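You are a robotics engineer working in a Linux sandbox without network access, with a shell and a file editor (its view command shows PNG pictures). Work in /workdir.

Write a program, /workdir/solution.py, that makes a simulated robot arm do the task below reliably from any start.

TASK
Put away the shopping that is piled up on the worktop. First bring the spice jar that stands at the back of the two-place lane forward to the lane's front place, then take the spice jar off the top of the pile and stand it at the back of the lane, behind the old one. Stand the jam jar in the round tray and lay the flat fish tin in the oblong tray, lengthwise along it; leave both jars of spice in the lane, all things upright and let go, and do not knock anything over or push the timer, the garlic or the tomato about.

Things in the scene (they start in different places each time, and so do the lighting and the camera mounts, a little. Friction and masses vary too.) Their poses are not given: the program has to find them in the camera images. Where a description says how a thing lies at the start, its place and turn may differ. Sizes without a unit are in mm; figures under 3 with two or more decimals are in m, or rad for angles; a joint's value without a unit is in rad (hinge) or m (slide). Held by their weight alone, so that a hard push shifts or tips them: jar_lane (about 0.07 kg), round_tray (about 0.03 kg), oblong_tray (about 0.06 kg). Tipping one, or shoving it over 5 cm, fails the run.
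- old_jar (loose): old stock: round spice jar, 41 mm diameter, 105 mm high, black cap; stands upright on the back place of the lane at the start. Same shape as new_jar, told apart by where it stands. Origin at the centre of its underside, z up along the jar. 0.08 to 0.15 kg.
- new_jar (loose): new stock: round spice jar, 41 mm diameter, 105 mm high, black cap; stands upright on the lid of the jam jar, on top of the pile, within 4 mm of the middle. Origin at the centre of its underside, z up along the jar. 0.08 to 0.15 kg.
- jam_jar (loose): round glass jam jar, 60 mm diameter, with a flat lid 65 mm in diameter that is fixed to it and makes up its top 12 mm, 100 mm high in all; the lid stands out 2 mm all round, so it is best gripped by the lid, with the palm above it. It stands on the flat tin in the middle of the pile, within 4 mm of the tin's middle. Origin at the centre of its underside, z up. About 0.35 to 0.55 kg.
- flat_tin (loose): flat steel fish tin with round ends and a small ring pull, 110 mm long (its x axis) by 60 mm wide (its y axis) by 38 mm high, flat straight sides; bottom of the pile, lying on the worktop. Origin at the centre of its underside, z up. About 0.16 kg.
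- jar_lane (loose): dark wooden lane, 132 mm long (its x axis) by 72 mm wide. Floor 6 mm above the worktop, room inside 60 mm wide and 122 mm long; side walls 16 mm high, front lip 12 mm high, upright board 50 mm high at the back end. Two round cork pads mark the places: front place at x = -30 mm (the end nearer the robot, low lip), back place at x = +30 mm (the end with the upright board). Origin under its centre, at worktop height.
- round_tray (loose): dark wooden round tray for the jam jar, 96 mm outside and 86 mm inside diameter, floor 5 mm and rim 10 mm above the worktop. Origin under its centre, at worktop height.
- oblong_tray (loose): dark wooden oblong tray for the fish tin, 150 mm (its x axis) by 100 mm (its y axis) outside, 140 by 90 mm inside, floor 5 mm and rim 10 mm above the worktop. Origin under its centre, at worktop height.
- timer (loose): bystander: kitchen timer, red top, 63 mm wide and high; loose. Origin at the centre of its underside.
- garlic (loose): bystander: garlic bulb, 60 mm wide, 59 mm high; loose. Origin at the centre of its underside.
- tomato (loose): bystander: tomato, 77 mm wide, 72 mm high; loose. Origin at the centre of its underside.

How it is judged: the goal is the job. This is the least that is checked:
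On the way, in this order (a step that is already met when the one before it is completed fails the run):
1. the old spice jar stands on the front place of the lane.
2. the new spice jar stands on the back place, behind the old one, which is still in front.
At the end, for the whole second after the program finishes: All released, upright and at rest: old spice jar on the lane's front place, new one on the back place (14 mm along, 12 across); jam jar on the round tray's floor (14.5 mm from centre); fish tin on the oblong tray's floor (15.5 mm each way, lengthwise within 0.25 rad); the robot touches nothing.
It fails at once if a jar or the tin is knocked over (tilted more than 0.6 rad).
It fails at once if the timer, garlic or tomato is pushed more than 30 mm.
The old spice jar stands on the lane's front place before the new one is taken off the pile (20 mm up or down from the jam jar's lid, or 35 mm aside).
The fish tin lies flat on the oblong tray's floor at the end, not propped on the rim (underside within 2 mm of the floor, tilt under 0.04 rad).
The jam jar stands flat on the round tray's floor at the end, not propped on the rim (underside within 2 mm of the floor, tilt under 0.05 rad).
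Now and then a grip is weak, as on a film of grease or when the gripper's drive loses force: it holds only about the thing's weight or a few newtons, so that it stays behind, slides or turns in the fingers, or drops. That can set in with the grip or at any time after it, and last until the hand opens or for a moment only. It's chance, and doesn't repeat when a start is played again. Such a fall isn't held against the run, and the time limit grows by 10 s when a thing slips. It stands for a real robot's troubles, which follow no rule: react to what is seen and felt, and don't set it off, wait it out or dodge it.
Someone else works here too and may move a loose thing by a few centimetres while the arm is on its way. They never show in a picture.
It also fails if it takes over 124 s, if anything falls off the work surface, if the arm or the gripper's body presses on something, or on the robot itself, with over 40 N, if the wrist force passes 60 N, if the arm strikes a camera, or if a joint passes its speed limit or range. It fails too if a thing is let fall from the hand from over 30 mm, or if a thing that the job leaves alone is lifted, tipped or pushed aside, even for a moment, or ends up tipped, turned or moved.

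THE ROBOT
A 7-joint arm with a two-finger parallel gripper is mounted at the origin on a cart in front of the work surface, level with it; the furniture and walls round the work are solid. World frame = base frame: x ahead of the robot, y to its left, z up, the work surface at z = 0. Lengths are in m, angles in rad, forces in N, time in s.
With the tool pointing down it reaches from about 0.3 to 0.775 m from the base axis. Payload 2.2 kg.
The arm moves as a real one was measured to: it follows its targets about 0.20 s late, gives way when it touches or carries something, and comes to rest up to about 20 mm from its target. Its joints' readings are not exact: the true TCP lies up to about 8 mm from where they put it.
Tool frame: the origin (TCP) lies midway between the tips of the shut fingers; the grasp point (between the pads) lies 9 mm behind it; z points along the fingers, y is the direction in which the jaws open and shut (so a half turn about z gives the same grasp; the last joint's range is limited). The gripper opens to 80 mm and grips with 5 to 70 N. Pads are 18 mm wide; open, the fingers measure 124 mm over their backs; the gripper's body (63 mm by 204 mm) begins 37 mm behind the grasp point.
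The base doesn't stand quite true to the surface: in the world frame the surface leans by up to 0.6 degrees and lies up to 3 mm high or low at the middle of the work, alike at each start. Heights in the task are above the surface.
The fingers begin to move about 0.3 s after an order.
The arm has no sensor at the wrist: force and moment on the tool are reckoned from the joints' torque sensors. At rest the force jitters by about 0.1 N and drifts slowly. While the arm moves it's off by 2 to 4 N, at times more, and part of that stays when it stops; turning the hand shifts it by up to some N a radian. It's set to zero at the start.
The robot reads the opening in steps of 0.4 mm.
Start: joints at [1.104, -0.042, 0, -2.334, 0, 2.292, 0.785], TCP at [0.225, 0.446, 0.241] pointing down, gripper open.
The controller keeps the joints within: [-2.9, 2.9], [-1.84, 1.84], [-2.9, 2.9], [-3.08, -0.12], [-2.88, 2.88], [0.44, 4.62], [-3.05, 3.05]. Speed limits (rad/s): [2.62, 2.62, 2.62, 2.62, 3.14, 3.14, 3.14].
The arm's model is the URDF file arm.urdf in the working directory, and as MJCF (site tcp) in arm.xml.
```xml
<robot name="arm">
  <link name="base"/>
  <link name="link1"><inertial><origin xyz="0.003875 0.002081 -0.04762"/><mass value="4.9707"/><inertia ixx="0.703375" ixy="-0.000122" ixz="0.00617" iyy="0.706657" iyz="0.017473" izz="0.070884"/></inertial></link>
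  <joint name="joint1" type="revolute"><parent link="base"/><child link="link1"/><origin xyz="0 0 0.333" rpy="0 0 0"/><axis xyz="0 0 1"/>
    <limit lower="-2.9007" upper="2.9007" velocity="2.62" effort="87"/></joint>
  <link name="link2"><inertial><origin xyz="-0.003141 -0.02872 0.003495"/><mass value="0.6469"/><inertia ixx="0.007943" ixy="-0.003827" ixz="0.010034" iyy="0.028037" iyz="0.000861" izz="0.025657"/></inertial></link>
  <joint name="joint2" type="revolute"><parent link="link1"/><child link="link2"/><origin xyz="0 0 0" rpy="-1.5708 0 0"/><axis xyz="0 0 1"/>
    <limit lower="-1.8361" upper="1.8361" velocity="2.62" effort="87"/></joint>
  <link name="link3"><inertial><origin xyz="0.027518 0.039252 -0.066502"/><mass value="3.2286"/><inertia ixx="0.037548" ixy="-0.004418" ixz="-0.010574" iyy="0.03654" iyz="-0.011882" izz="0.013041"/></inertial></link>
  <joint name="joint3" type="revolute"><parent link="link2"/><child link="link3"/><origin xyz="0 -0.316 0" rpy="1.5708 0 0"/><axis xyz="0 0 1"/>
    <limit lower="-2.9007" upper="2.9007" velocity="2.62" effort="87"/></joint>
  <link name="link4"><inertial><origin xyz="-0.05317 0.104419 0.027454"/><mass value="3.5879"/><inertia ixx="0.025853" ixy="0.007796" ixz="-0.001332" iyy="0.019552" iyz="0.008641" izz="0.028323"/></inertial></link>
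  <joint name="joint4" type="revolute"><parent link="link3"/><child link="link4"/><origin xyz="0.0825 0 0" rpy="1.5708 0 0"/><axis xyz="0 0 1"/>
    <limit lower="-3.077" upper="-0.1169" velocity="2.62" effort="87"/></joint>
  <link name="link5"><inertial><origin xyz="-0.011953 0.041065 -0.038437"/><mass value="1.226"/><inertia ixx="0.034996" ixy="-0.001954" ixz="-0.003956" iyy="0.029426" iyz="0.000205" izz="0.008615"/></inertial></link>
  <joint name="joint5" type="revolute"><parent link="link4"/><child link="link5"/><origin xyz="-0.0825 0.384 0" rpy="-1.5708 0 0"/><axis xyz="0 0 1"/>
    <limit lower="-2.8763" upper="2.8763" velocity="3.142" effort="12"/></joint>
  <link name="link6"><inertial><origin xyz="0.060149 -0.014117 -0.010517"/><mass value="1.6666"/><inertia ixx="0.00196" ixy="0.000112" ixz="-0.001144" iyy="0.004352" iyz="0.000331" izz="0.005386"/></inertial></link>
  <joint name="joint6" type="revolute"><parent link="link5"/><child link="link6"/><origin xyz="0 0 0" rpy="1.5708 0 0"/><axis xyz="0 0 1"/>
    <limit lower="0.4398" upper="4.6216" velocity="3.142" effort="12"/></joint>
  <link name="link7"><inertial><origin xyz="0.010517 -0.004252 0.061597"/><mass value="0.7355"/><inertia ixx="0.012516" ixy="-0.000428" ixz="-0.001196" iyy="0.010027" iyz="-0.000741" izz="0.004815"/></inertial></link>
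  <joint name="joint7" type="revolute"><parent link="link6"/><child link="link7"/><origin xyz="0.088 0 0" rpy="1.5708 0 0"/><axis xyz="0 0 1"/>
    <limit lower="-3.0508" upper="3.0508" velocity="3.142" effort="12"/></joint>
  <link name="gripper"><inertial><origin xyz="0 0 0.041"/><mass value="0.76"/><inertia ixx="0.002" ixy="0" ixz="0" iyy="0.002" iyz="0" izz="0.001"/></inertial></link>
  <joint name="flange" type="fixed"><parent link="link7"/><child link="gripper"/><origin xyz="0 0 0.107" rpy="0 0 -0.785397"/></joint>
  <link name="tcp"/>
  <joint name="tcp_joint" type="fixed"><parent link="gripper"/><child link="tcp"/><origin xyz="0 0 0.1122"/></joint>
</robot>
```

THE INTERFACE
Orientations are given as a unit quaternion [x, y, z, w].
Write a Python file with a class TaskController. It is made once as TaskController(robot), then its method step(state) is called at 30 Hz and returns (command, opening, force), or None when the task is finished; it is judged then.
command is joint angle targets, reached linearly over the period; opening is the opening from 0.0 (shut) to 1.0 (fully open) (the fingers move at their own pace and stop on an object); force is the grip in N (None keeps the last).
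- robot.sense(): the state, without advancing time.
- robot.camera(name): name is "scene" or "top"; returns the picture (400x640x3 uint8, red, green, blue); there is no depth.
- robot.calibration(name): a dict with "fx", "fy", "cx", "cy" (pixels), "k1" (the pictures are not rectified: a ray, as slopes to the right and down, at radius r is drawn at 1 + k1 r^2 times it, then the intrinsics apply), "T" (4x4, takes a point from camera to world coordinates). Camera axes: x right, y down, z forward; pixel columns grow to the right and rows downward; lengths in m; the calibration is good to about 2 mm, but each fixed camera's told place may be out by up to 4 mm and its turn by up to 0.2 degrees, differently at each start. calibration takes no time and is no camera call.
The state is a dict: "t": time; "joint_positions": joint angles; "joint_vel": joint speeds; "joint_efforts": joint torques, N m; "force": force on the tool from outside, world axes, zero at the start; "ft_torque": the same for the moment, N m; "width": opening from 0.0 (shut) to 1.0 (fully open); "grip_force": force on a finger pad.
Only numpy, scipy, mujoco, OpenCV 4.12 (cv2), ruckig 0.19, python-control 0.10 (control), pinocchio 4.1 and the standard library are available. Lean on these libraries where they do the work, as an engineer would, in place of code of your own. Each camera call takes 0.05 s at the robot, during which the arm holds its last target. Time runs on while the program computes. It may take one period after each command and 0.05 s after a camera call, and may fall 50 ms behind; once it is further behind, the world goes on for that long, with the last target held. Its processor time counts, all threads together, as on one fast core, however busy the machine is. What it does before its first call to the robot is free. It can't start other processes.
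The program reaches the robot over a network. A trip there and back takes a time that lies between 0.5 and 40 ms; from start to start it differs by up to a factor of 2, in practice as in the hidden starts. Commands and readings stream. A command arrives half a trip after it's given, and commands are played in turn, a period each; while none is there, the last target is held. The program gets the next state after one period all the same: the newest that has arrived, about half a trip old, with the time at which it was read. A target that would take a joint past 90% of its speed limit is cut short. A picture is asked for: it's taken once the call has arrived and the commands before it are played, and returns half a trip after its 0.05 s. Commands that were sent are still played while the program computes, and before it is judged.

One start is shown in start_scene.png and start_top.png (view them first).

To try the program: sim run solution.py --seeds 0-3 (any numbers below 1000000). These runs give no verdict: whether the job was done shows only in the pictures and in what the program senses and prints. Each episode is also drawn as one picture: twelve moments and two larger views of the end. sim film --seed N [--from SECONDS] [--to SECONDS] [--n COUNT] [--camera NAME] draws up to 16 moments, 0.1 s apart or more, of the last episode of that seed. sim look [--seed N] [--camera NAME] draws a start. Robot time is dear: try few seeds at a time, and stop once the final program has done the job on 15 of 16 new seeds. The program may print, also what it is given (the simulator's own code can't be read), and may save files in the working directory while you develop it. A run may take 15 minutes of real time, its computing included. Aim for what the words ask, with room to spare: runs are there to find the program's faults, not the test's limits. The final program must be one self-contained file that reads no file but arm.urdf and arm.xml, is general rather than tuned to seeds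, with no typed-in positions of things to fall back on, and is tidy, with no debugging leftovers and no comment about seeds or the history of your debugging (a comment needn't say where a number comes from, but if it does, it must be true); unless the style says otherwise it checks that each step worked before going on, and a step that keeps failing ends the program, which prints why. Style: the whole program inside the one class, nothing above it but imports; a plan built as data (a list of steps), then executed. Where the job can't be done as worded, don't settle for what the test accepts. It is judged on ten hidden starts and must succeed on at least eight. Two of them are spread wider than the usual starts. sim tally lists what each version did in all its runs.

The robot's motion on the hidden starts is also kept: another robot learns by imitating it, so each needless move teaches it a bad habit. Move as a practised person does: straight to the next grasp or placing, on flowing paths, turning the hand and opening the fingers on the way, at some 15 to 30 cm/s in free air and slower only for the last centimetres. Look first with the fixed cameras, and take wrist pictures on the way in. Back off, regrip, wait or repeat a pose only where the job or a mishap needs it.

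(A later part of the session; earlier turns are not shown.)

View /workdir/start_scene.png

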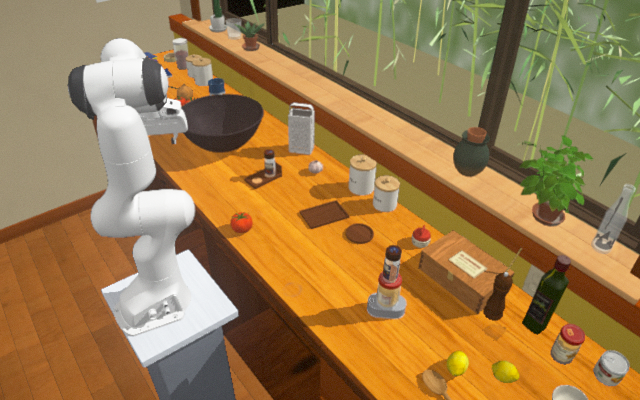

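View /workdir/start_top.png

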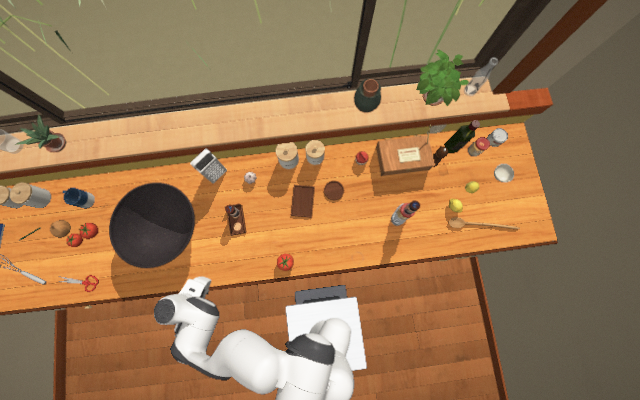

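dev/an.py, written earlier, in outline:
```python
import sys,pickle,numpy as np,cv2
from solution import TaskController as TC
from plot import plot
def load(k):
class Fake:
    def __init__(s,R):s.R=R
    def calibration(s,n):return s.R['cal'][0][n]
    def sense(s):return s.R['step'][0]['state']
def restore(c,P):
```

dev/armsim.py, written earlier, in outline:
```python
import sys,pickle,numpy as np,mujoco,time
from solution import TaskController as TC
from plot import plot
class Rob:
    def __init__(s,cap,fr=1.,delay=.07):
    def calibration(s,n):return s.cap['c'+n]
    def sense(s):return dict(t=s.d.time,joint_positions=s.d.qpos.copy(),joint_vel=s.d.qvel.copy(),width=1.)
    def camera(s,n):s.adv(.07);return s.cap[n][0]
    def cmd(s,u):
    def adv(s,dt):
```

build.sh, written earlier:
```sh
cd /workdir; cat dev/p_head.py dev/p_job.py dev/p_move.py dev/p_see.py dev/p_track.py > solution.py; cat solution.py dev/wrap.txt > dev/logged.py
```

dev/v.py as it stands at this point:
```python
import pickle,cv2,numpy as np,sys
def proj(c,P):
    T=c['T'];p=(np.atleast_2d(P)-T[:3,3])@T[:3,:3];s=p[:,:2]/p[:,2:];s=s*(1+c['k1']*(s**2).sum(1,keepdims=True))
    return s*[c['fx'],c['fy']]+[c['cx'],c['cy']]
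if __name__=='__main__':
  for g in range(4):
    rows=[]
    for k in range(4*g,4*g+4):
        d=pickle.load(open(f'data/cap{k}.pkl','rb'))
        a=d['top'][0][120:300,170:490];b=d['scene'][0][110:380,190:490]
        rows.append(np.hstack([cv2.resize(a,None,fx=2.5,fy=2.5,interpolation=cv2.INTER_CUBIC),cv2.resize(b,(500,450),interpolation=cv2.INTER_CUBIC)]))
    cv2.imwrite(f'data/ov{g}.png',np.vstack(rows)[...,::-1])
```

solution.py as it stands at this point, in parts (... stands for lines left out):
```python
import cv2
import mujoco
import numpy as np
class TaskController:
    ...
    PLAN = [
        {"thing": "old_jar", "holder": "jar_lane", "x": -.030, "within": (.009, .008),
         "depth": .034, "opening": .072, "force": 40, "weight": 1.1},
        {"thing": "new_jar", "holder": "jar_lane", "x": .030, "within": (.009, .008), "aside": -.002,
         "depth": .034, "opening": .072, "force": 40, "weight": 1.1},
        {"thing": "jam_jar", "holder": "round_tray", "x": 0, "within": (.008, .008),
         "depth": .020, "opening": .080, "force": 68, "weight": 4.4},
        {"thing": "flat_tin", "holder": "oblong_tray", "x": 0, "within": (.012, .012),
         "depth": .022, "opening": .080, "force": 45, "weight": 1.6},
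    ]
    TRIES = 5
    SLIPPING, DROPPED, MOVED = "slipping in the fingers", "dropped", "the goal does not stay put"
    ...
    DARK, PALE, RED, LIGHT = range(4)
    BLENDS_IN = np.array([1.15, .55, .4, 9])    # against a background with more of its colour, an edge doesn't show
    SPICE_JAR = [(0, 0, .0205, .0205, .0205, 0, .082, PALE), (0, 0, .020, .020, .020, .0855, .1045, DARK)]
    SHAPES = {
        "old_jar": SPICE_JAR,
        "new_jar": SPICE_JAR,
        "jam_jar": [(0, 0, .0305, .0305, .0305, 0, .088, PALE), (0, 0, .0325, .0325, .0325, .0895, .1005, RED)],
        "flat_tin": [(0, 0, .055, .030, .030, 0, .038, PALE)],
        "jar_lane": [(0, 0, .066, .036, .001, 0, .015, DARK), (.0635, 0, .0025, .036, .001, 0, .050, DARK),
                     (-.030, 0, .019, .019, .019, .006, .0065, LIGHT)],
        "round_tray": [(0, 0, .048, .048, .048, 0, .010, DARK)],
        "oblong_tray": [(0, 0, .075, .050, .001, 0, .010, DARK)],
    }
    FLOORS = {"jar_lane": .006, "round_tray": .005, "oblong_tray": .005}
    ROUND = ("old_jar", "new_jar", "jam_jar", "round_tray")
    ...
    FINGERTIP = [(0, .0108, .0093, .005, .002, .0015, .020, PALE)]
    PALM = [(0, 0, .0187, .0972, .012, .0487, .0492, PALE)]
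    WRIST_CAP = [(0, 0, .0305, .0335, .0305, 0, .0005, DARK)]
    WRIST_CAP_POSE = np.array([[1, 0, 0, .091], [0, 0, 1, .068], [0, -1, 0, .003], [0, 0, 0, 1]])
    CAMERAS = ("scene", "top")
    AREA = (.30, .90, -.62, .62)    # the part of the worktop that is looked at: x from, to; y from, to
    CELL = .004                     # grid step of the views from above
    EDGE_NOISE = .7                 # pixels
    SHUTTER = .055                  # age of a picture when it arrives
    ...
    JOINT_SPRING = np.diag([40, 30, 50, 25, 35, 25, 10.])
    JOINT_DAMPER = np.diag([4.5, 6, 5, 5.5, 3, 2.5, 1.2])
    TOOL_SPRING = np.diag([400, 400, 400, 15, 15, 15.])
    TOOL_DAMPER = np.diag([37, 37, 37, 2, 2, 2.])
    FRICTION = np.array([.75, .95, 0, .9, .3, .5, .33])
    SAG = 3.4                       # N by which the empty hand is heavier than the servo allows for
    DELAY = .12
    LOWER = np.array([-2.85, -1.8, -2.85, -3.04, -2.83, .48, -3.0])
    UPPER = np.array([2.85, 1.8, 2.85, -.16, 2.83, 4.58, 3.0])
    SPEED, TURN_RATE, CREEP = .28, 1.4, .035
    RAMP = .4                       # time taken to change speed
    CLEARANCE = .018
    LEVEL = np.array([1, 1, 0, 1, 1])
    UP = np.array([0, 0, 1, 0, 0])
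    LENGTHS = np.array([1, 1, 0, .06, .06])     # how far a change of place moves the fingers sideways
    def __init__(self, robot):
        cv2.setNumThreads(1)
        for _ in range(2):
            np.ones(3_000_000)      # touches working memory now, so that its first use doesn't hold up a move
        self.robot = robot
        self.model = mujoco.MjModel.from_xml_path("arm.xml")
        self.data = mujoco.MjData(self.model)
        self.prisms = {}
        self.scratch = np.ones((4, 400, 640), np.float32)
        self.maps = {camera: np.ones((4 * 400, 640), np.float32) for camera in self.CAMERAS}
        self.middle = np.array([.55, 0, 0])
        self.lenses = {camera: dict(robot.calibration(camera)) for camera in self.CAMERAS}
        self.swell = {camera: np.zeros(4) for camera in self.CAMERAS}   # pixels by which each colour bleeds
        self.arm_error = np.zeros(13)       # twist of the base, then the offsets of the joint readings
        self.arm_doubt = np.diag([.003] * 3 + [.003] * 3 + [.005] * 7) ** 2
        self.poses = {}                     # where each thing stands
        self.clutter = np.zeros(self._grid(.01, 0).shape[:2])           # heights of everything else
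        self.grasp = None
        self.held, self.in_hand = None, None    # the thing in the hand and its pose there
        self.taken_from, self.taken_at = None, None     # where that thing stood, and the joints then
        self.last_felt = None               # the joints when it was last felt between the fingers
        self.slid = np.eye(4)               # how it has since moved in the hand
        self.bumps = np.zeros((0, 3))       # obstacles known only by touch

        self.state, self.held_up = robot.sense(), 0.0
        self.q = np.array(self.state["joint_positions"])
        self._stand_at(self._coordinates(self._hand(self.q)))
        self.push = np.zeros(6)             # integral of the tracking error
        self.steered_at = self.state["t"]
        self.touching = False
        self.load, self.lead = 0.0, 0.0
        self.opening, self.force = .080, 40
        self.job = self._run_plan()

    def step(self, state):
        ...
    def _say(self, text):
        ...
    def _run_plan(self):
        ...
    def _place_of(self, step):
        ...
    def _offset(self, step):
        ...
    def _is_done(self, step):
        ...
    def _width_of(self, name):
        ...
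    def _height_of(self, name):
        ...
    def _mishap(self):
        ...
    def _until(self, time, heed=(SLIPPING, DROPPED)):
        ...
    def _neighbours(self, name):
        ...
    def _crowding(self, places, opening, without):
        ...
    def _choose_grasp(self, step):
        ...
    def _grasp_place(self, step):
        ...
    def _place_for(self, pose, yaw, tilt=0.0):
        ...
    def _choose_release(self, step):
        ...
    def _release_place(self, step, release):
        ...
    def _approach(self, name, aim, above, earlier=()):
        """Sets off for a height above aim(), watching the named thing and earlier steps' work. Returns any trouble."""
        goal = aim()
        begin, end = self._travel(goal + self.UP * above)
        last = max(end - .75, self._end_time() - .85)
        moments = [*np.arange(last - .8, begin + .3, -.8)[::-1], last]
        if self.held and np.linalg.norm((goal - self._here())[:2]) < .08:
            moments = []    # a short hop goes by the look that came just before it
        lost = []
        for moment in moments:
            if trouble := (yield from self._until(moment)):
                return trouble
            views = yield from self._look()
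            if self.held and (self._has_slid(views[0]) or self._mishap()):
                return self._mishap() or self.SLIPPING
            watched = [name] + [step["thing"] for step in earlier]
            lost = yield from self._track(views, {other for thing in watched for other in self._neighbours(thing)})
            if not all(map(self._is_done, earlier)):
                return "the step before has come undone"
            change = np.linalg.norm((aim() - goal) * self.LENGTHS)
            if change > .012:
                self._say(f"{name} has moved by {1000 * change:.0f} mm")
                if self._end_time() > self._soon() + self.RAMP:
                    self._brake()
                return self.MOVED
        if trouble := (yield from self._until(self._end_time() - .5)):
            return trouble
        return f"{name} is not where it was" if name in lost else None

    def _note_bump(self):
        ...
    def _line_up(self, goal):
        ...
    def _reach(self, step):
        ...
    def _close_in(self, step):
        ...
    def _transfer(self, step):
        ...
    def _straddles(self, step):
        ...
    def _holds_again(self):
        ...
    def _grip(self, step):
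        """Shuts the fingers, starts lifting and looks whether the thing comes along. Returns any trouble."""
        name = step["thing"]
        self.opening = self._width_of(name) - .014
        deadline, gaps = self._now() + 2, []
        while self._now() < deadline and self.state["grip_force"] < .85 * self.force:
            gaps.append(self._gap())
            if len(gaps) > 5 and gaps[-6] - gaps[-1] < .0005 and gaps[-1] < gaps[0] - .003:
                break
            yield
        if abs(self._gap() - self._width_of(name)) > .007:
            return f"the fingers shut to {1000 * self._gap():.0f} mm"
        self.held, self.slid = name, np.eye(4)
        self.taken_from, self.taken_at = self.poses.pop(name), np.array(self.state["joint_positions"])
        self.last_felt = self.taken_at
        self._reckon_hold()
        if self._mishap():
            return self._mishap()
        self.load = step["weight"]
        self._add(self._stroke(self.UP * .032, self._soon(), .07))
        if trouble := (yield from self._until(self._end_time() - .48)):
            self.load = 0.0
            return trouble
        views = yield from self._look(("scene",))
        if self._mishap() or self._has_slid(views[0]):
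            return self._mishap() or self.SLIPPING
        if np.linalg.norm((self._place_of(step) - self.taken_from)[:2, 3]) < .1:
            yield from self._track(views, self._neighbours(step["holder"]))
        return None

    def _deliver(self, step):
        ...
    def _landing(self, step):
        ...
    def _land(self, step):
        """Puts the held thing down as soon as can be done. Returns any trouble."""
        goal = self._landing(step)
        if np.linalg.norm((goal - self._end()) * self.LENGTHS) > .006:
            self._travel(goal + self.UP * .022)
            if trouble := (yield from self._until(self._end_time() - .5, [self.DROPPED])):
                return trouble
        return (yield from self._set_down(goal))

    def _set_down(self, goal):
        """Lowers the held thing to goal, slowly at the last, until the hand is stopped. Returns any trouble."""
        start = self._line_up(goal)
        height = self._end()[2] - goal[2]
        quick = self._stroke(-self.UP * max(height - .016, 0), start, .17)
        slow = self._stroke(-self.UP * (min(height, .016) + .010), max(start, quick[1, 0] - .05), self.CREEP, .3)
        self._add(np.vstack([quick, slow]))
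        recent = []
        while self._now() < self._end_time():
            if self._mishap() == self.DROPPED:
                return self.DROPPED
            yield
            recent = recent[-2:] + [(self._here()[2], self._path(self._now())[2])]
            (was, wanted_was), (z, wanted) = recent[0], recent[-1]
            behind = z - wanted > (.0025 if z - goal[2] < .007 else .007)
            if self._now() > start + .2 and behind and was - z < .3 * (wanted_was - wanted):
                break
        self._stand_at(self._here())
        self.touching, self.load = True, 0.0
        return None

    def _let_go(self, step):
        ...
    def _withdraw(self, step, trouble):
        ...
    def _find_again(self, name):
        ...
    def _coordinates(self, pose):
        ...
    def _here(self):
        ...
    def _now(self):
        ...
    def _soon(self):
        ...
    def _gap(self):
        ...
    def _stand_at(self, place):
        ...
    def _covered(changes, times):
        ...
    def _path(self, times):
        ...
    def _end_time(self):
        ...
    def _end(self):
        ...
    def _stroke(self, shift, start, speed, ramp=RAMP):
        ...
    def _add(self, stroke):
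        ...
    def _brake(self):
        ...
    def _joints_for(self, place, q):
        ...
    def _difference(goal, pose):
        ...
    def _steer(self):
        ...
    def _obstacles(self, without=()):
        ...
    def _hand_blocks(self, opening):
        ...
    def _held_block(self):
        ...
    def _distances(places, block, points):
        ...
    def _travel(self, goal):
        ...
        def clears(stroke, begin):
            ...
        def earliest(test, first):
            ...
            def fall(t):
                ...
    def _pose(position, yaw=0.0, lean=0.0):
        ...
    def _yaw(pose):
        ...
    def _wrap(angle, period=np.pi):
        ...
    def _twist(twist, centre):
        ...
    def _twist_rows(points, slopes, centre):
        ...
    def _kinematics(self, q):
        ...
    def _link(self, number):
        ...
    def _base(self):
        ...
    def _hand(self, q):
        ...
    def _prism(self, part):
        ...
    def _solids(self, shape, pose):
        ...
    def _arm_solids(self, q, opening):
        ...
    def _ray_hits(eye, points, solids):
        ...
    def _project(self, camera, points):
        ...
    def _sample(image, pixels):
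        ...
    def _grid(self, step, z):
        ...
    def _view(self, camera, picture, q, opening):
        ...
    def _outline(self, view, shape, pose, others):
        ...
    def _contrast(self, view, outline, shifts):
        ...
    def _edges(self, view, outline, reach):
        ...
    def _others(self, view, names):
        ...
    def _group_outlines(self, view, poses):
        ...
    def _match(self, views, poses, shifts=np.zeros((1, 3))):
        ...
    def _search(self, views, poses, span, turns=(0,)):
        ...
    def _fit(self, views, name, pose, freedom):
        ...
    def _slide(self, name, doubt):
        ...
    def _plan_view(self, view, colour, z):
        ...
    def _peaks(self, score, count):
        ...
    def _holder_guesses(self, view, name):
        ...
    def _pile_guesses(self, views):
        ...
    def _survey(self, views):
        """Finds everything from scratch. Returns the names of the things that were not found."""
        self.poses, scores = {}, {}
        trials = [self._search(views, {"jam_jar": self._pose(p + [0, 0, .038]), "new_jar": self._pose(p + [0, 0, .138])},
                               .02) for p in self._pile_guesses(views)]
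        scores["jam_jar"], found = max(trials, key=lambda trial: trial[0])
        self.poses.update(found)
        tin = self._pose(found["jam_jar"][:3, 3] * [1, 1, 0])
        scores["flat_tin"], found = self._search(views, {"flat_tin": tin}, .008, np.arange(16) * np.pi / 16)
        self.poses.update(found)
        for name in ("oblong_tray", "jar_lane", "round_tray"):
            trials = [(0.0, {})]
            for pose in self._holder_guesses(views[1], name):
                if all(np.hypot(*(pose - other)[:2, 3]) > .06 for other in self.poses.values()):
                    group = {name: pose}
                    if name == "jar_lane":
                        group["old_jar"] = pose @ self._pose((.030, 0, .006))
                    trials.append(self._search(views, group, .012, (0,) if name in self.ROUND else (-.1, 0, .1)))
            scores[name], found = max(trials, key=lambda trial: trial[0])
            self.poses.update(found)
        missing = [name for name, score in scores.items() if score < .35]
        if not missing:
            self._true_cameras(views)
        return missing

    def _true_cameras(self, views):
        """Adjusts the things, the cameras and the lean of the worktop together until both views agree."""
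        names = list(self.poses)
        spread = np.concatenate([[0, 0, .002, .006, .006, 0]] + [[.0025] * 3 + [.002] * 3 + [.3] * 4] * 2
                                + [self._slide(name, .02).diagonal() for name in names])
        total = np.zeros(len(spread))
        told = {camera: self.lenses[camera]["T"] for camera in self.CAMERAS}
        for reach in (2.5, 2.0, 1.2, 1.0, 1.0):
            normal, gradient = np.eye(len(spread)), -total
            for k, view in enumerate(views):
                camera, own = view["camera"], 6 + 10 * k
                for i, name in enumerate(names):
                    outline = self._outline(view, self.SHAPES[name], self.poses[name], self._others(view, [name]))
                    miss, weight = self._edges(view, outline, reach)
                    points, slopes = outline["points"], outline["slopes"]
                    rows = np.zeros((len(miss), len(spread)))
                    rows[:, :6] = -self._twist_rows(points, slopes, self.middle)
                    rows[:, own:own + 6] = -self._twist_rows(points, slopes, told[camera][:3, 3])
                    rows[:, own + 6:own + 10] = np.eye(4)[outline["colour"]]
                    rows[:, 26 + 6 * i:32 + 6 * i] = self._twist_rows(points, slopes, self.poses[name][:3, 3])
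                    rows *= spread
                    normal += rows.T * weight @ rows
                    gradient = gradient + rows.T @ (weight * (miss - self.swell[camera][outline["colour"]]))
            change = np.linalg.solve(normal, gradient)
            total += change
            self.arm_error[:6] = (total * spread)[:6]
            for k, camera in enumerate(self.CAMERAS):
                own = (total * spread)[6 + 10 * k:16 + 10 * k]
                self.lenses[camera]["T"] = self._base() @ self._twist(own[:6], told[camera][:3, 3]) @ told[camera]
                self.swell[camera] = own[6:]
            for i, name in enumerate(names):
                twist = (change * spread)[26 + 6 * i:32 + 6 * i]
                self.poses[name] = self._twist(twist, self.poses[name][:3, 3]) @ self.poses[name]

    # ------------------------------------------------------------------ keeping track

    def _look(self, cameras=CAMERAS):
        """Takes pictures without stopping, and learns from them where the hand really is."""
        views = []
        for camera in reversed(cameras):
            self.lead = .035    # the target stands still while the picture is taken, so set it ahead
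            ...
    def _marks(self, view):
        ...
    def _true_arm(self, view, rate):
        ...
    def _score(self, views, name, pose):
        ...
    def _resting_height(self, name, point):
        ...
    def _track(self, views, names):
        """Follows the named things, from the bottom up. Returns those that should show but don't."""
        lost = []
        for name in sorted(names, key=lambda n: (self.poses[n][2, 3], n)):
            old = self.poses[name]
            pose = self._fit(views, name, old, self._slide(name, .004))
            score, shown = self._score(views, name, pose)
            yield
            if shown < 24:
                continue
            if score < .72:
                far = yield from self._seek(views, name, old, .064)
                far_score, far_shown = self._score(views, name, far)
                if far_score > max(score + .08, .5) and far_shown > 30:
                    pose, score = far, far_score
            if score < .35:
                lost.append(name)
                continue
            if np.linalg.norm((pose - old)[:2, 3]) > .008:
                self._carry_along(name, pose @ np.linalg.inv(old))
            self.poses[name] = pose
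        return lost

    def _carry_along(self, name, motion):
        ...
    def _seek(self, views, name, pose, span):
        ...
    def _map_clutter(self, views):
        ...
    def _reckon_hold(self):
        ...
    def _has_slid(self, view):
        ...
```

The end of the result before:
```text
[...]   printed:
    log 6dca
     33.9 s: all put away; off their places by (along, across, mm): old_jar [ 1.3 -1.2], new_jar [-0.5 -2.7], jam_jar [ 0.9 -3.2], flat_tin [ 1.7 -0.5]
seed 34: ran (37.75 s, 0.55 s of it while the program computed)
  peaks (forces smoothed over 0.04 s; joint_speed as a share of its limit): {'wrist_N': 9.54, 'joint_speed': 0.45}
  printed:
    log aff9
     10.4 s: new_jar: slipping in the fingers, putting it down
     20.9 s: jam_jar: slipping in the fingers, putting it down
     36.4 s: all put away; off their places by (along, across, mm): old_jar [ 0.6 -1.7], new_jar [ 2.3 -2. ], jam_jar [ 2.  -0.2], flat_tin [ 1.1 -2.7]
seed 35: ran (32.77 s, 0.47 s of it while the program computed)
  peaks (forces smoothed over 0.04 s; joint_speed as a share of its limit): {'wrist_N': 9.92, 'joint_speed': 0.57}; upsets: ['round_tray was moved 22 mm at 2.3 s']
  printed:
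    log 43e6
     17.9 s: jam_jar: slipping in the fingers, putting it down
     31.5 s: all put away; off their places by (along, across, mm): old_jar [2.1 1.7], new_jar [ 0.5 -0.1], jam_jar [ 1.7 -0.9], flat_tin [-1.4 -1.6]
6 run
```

```bash
cd /workdir; python dev/an.py 0654 n 0 12 | grep -E "new_jar|jam|grasp"; python dev/an.py 0654 it 7 12; python dev/an.py aff9 p 8 26; python dev/an.py 1c33 n | grep -E "grasp|release"
```

View /workdir/data/z.png

View /workdir/data/y.png

```text
0.72 grasp {'yaw': -0.115, 'release yaw': -0.115, 'shift': 0.0, 'depth': 0.034, 'lean': 0.0}
7.58 score jam_jar 0.75 48 [433.6 425.9  38. ] 0.00
7.61 score new_jar 0.73 35 [425.2 401.7 138. ] 0.00
7.67 grasp {'yaw': -0.118, 'release yaw': -0.118, 'shift': 0.0, 'depth': 0.034, 'lean': 0.0}
8.47 score jam_jar 0.79 113 [434.  426.2  38. ] 0.00
8.51 score new_jar 0.73 36 [425.1 400.9 138. ] 0.00
9.28 score jam_jar 0.85 76 [434.5 427.   38. ] 0.00
9.31 score new_jar 0.40 39 [424.  405.9 138. ] 0.00
9.38 score new_jar 0.67 36 [429.  418.2 138.5] 0.00
9.38 grasp {'yaw': -0.123, 'release yaw': -0.123, 'shift': 0.0, 'depth': 0.034, 'lean': 0.0}
9.85 score jam_jar 0.83 76 [434.5 426.7  38. ] 0.00
9.88 score new_jar 0.78 36 [429.  419.9 138.5] 0.00
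11.98 hold new_jar False [  0.1   0.  -70.9] 0.000
0.69 grasp {'yaw': -0.01, 'release yaw': -0.01, 'shift': 0.0, 'depth': 0.034, 'lean': 0.0}
5.62 release (0, 0, 0, 0)
8.16 grasp {'yaw': -0.027, 'release yaw': -0.027, 'shift': 0.0, 'depth': 0.034, 'lean': 0.0}
11.31 release (-0.002, 0, 0, 0)
14.59 grasp {'yaw': -0.026, 'release yaw': -0.026, 'shift': 0.0, 'depth': 0.02, 'lean': 0.0}
17.33 release (0, 0, 0, 0)
20.85 grasp {'yaw': -1.122, 'release yaw': 0.341, 'shift': -0.014, 'depth': 0.022, 'lean': 0.0}
24.12 release (-0.006, 0, 0, 0.36)
```

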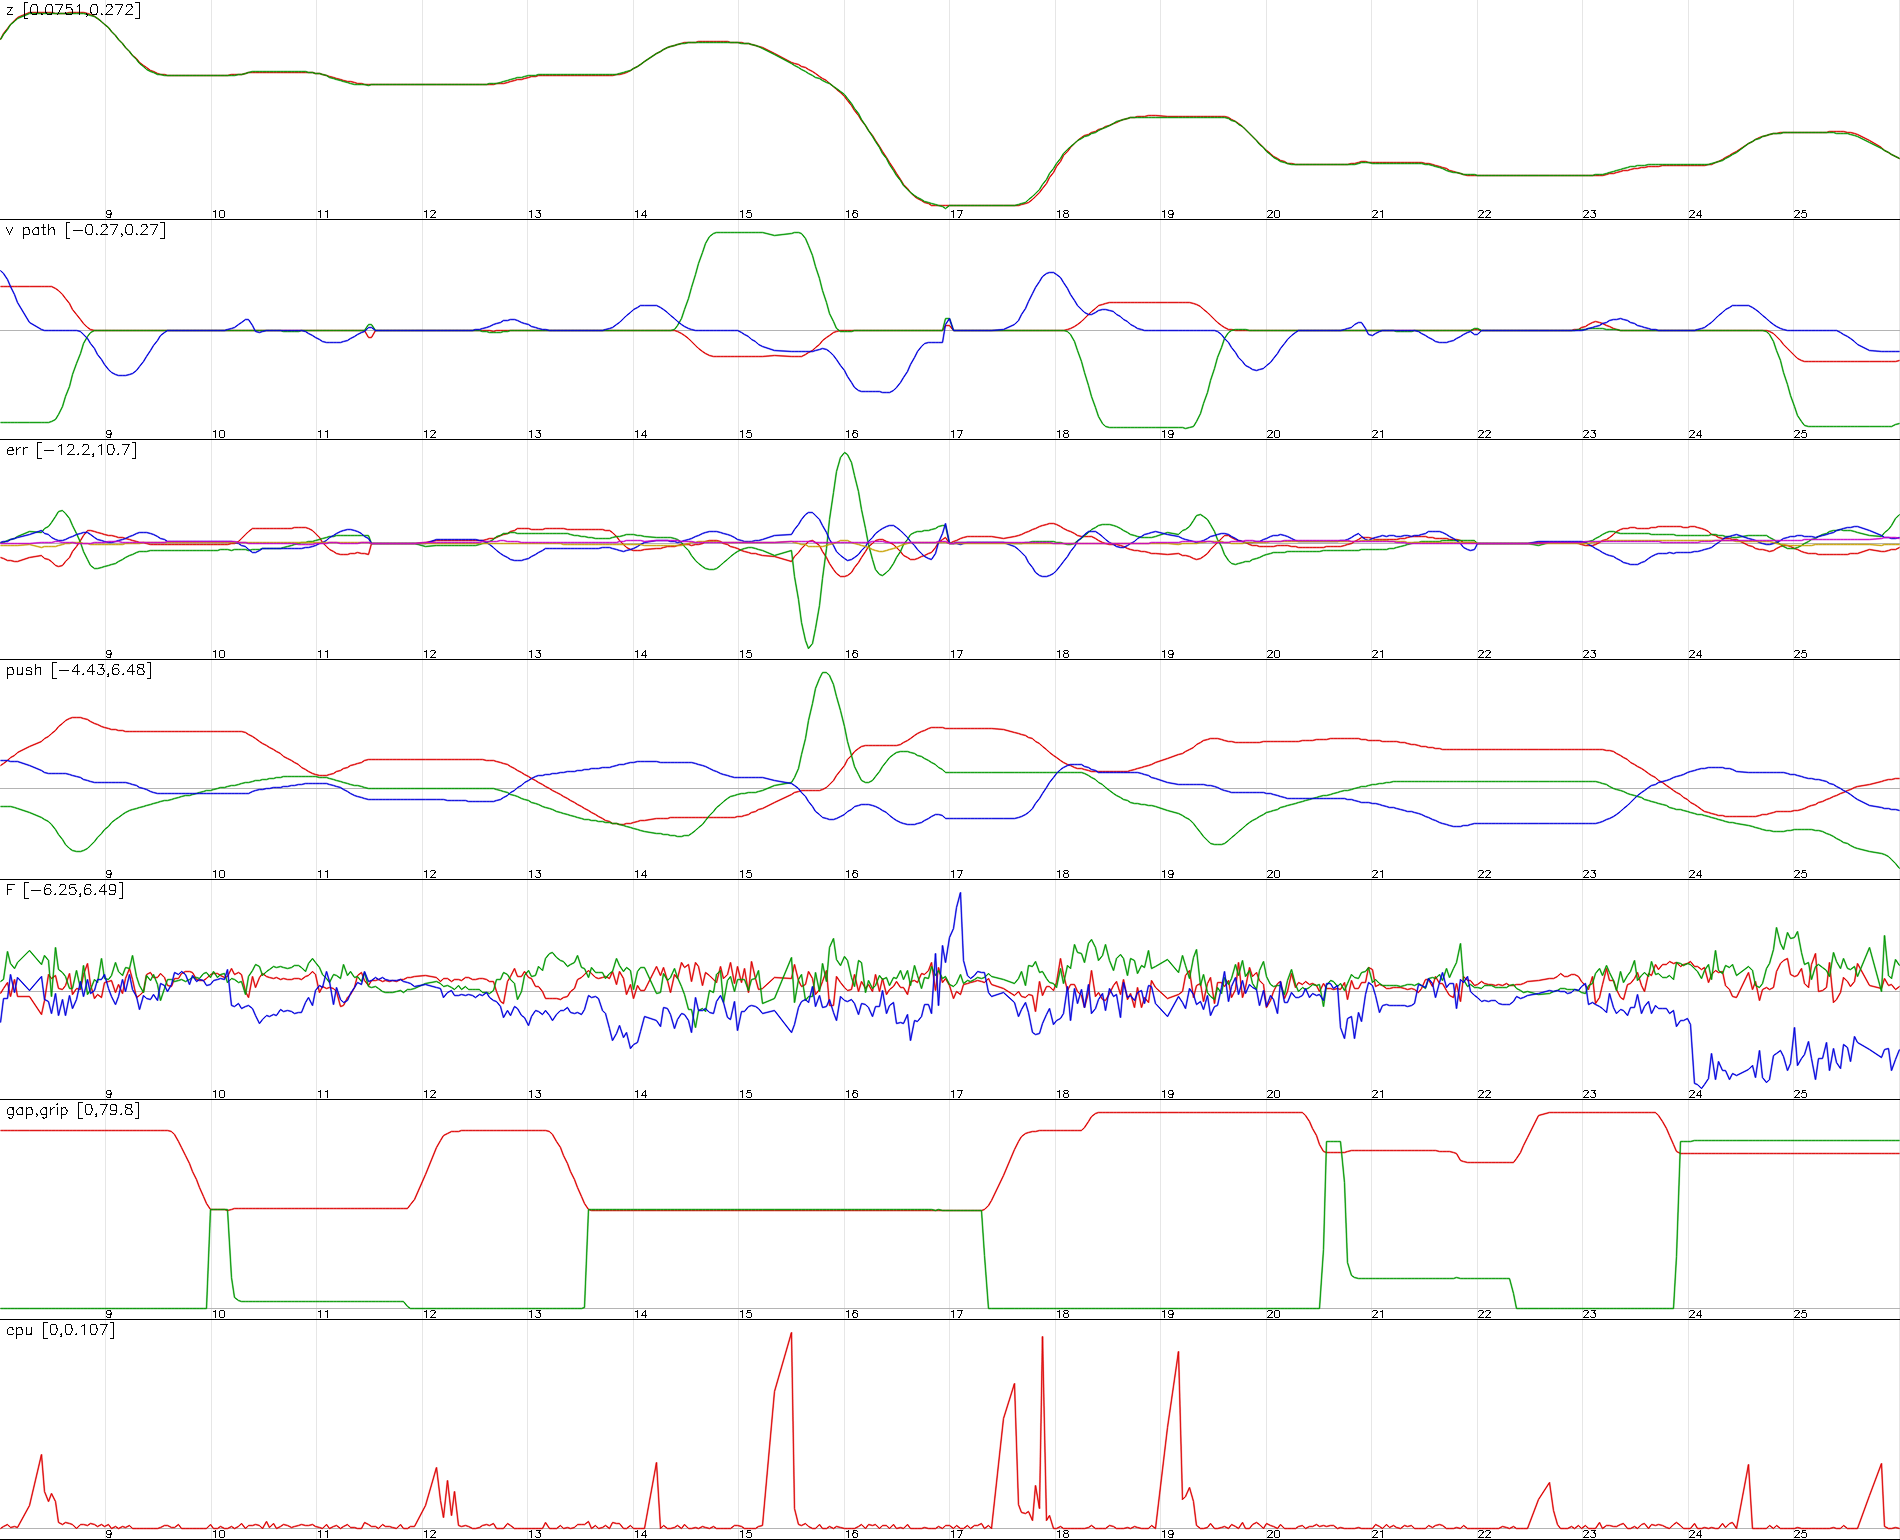

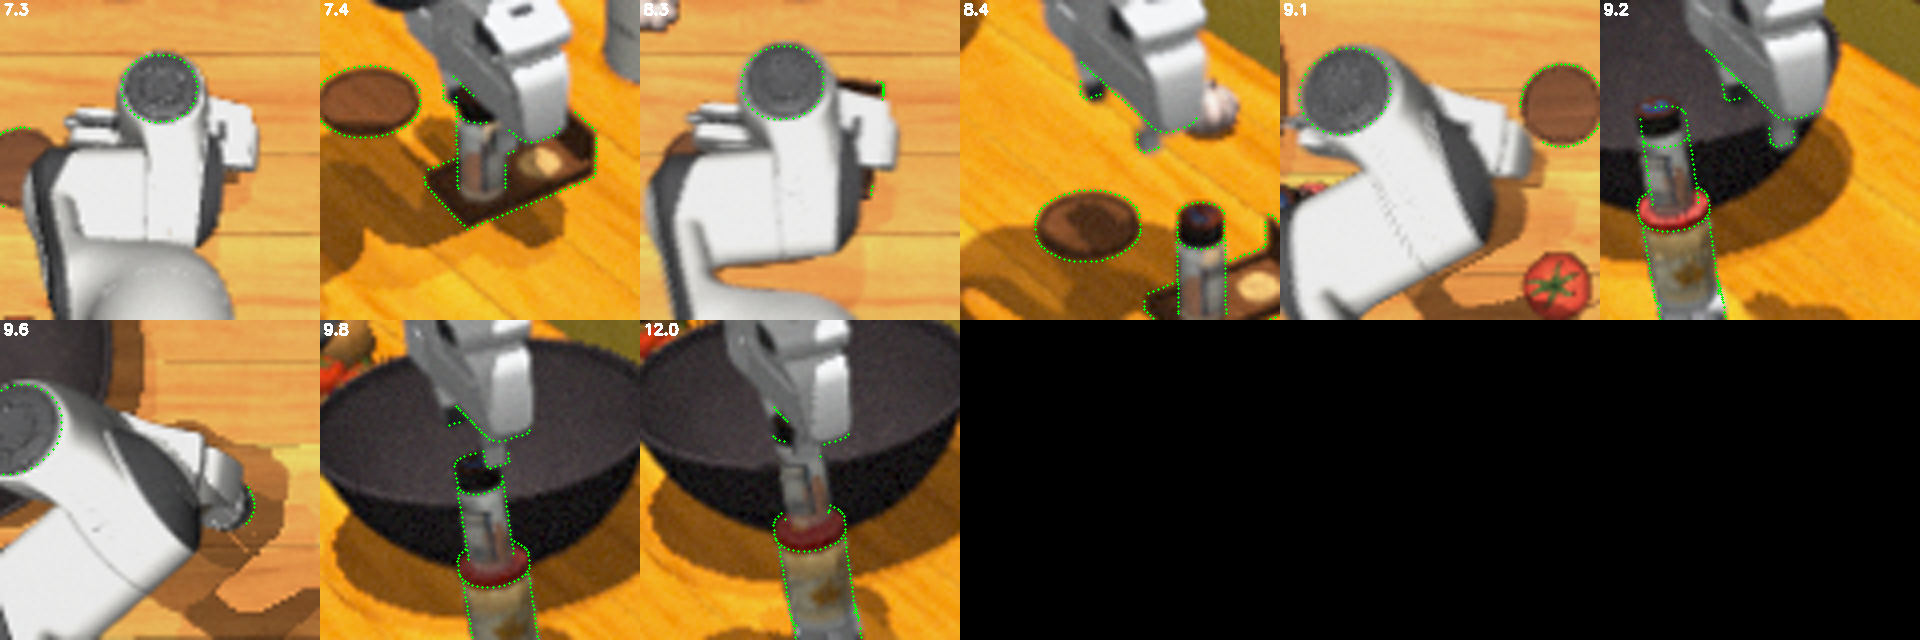

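```bash
cd /workdir; python - <<'E'
import sys;sys.path[:0]=['/workdir','/workdir/dev']
from an import *
import glob
for f in sorted(glob.glob('runs/r*.pkl')):
    R=load(f[6:-4]);p=R['pic'][2]['poses'];print(f,(p['new_jar']-p['jam_jar'])[:2,3]*1e3,(p['jam_jar']-p['flat_tin'])[:2,3]*1e3,(np.linalg.inv(p['jar_lane'])@p['old_jar'])[:2,3]*1e3,p['jam_jar'][:2,3])
R=load('0654');c=TC(Fake(R));ims=[]
for P in R['pic'][:2]:
    v=restore(c,dict(R['pic'][2],camera=P['camera'],picture=P['picture'],q=P['q']))
    ims.append(draw(c,v,P['picture'],c.poses['jam_jar'][:3,3]+[0,0,.1],[c._outline(v,c.SHAPES[n],c.poses[n],c._others(v,[n])) for n in c.poses],S=8,box=(45,45)))
cv2.imwrite('/workdir/data/y.png',np.hstack(ims)[...,::-1])
E
```

View /workdir/data/y.png

```text
runs/r0.pkl [-3.31  0.14] [0.92 2.75] [28.58 -0.09] [ 0.46 -0.36]
runs/r0081.pkl [-3.42  0.85] [-2.07 -1.89] [28.86  2.56] [ 0.7  -0.06]
runs/r0654.pkl [ -8.99 -20.17] [-1.02  1.57] [28.24 -3.96] [0.43 0.43]
runs/r14f7.pkl [-2.37 -1.42] [-1.83  1.65] [30.28  3.42] [ 0.54 -0.31]
runs/r1c33.pkl [-1.51 -0.13] [-0.53 -3.17] [30.93 -3.81] [ 0.59 -0.26]
runs/r221b.pkl [-1.27 -2.56] [ 0.33 -1.13] [31.24  6.21] [0.54 0.08]
runs/r2b7a.pkl [-1.55 -3.11] [ 0.56 -0.72] [31.23  5.99] [0.54 0.08]
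runs/r43e6.pkl [0.62 0.17] [-2.14  0.21] [34.56  4.97] [ 0.64 -0.13]
runs/r5570.pkl [1.59 0.8 ] [-0.46 -2.02] [32.4 -1.7] [0.53 0.21]
runs/r55cb.pkl [-4.22  0.19] [-1.41 -1.64] [28.54  2.27] [ 0.7  -0.06]
runs/r62b0.pkl [-2.19 -1.34] [-1.34  2.22] [31.51 -2.58] [ 0.56 -0.39]
runs/r65d0.pkl [-1.19 -2.67] [-0.85 -1.8 ] [32.9   0.75] [ 0.52 -0.26]
runs/r6dca.pkl [-1.68  2.  ] [-0.82 -0.39] [28.25 -2.93] [ 0.47 -0.45]
runs/r7744.pkl [-1.64 -1.67] [-1.37  1.76] [32.48 -0.66] [0.45 0.4 ]
runs/r8abd.pkl [1.59 0.8 ] [-0.46 -2.02] [32.4 -1.7] [0.53 0.21]
runs/ra50d.pkl [ 1.78 -1.03] [ 2.47 -0.32] [34.29  1.49] [0.46 0.38]
runs/raff9.pkl [-0.65 -1.78] [0.33 1.65] [26.67  2.71] [ 0.64 -0.14]
runs/rc91b.pkl [-1.28  1.88] [0.5  0.98] [29.2  -2.57] [0.44 0.32]
runs/rcace.pkl [-1.78  2.56] [0.5  0.88] [33.56  2.25] [ 0.61 -0.1 ]
runs/rcd02.pkl [ 0.35 -4.61] [-1.33  1.96] [31.25  5.48] [0.4  0.27]
runs/rd7a4.pkl [-1.18 -2.15] [ 0.43 -1.99] [28.74  3.49] [0.57 0.18]
runs/rda56.pkl [-2.19 -1.34] [-1.34  2.22] [31.51 -2.58] [ 0.56 -0.39]
runs/re393.pkl [-1.45 -0.65] [-0.15  0.16] [30.12  3.3 ] [0.39 0.27]
runs/re6ba.pkl [ 0.48 -2.15] [-0.63 -2.72] [28.22  2.62] [0.52 0.41]
runs/redc0.pkl [-1.64 -1.67] [-1.37  1.76] [32.48 -0.66] [0.45 0.4 ]
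runs/rffbc.pkl [-1.42  2.1 ] [ 1.22 -1.72] [27.43 -0.53] [ 0.68 -0.14]
```

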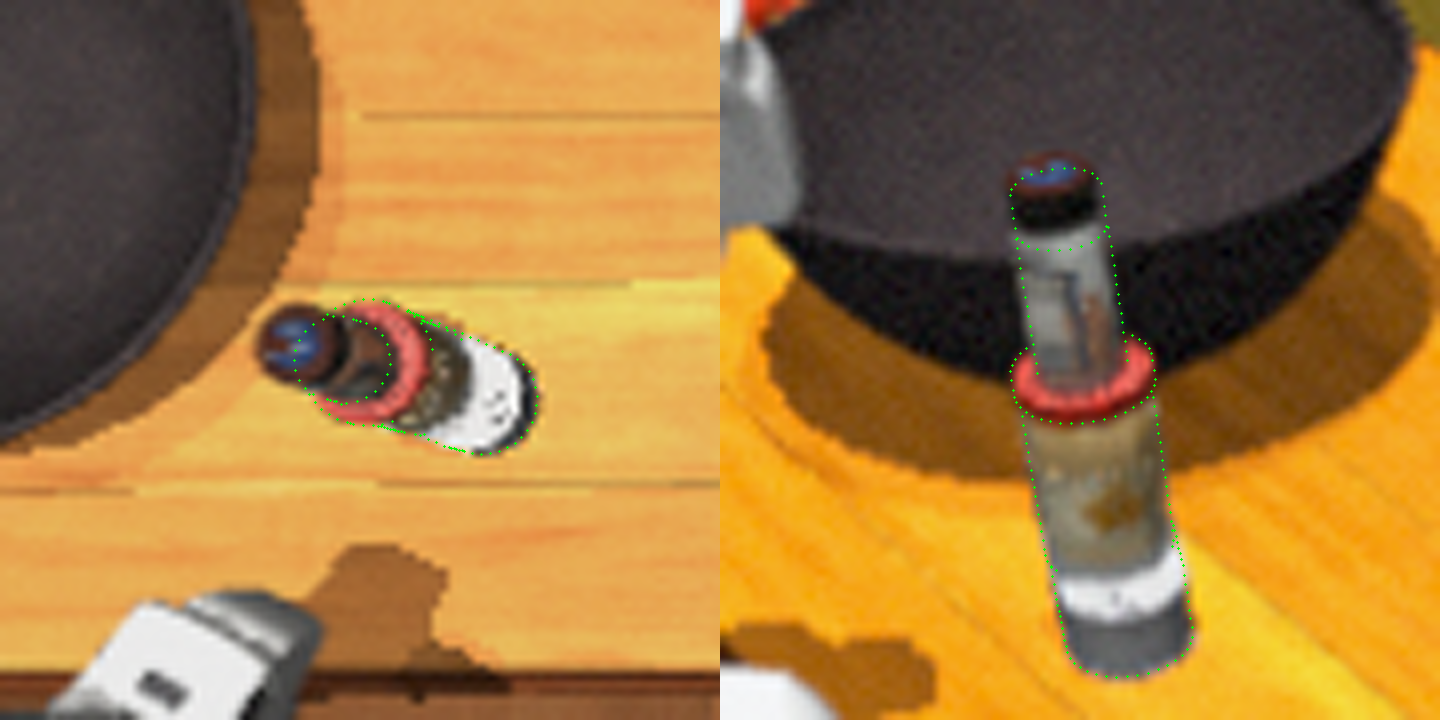

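```bash
cd /workdir; python - <<'E'
exec(open('dev/ed.py').read())
cut(S,"        trials = [self._search(views, {\"jam_jar\"","        self.poses.update(found)\n        tin",'''        piles = [{"jam_jar": self._pose(p + [0, 0, .038]), "new_jar": self._pose(p + [0, 0, .138])}
                 for p in self._pile_guesses(views)]
        _, found = max((self._search(views, pile, .044) for pile in piles), key=lambda trial: trial[0])
        scores["jam_jar"], found = self._search(views, found, .012)
''')
sub(S,'''                self.poses[name] = self._twist(twist, self.poses[name][:3, 3]) @ self.poses[name]
''','''                self.poses[name] = self._twist(twist, self.poses[name][:3, 3]) @ self.poses[name]
            self._keep_stacked()

    def _keep_stacked(self):
        """Until it is handled, a thing on the pile stays near the middle of the one below, whatever a poor view says."""
        for upper, lower in self.stacked.items():
            away = (self.poses[upper] - self.poses[lower])[:2, 3]
            self.poses[upper][:2, 3] -= away * max(1 - .005 / (np.linalg.norm(away) + 1e-9), 0)
''')
sub(H,"        self.clutter = np","        self.stacked = {\"new_jar\": \"jam_jar\"}\n        self.clutter = np")
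sub(T,'''            self.poses[name] = pose
        return lost''','''            self.poses[name] = pose
        self._keep_stacked()
        return lost''')
sub(J,'''        self.opening = self._width_of(name) - .014
''','''        self.stacked.pop(name, None)
        self.opening = self._width_of(name) - .014
''')
# no needless push when a thing is only put back
sub(J,"    def _set_down(self, goal):\n        \"\"\"Lowers the held thing to goal, slowly at the last, until the hand is stopped. Returns any trouble.\"\"\"",
      "    def _set_down(self, goal, past=.010):\n        \"\"\"Lowers the held thing to goal, or up to past below it, until the hand is stopped. Returns any trouble.\"\"\"")
sub(J,"(min(height, .016) + .010)","max(min(height, .016) + past, 0)")
sub(J,"        return (yield from self._set_down(goal))\n","        just_lifted = np.linalg.norm((goal - self._coordinates(self._hand(self.taken_at)))[:2]) < .001\n        return (yield from self._set_down(goal, .002 if just_lifted else .008))\n")
sub(J,'''        if trouble := (yield from self._until(self._end_time() - .5)):
            return trouble
        return f"{name} is not''','''        if trouble := (yield from self._until(self._end_time() - .5)):
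            return trouble
        while self._now() < self._end_time() + .3 and np.linalg.norm((self._here() - self._path(self._now()))[:2]) > .006:
            yield
        return f"{name} is not''')
sub(J,'''            if self.held and (self._has_slid(views[0]) or self._mishap()):
                return self._mishap() or self.SLIPPING
''','''            if self.held and (self._has_slid(views[0]) or self._mishap()):
                return self._mishap() or self.SLIPPING
            yield
''')
E
sh dev/build.sh; cat > dev/stress.py <<'E'
import sys,glob,time;sys.path[:0]=['.','dev']
from an import *
from armsim import Rob
from multiprocessing import Pool
def caps():
    for k in range(16):yield f'cap{k}',pickle.load(open(f'data/cap{k}.pkl','rb'))
    for f in sorted(glob.glob('runs/r*.pkl')):
        R=load(f[6:-4]);d={'s':R['pic'][0]['state']}
        for P in R['pic'][:2]:d[P['camera']]=[P['picture']];d['c'+P['camera']]=R['cal'][0][P['camera']]
        yield f,d
def job(a):
    k,d=a;rng=np.random.default_rng(0);ref=None;out=[];mins=[]
    for v in range(6):
        c=TC(Rob(d));V=[]
        for n in c.CAMERAS:
            im=d[n][0]/255.
            if v:im=np.clip(im**rng.uniform(.75,1.35)*rng.uniform(.55,1.2)*rng.uniform(.9,1.1,3)+rng.normal(0,.012,im.shape),0,1)
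            V.append(c._view(n,(im*255).astype(np.uint8),d['s']['joint_positions'],.08))
        m=c._survey(V)
        if m:out.append((k,v,'missing',m));continue
        c._map_clutter(V);mins.append((min(c._score(V,n,p)[0] for n,p in c.poses.items()),(c.clutter>0).sum()))
        if ref is None:
            ref=c.poses;o=(ref['new_jar']-ref['jam_jar'])[:2,3]*1e3
            if np.hypot(*o)>4.9:out.append((k,'stack',o))
        for n,p in c.poses.items():
            e=np.linalg.norm((p-ref[n])[:3,3]);y=0 if n in c.ROUND else c._wrap(c._yaw(p)-c._yaw(ref[n]))
            if e>.003 or abs(y)>.06:out.append((k,v,n,round(e*1e3,1),round(y,2)))
    return out,np.array(mins)
with Pool(4) as p:r=p.map(job,list(caps()))
for o,m in r:
    for x in o:print(x)
print(len(r),'min score',min(m[:,0].min() for o,m in r),'clutter cells',min(m[:,1].min() for o,m in r),max(m[:,1].max() for o,m in r))
E
OMP_NUM_THREADS=1 python dev/stress.py
```

```text
('runs/r0654.pkl', 2, 'jam_jar', np.float64(4.8), 0)
('runs/r0654.pkl', 2, 'new_jar', np.float64(6.2), 0)
('runs/r0654.pkl', 4, 'new_jar', np.float64(3.3), 0)
('runs/r5570.pkl', 4, 'missing', ['jar_lane'])
('runs/r8abd.pkl', 4, 'missing', ['jar_lane'])
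42 min score 0.597697778831467 clutter cells 580.0 965.0
```

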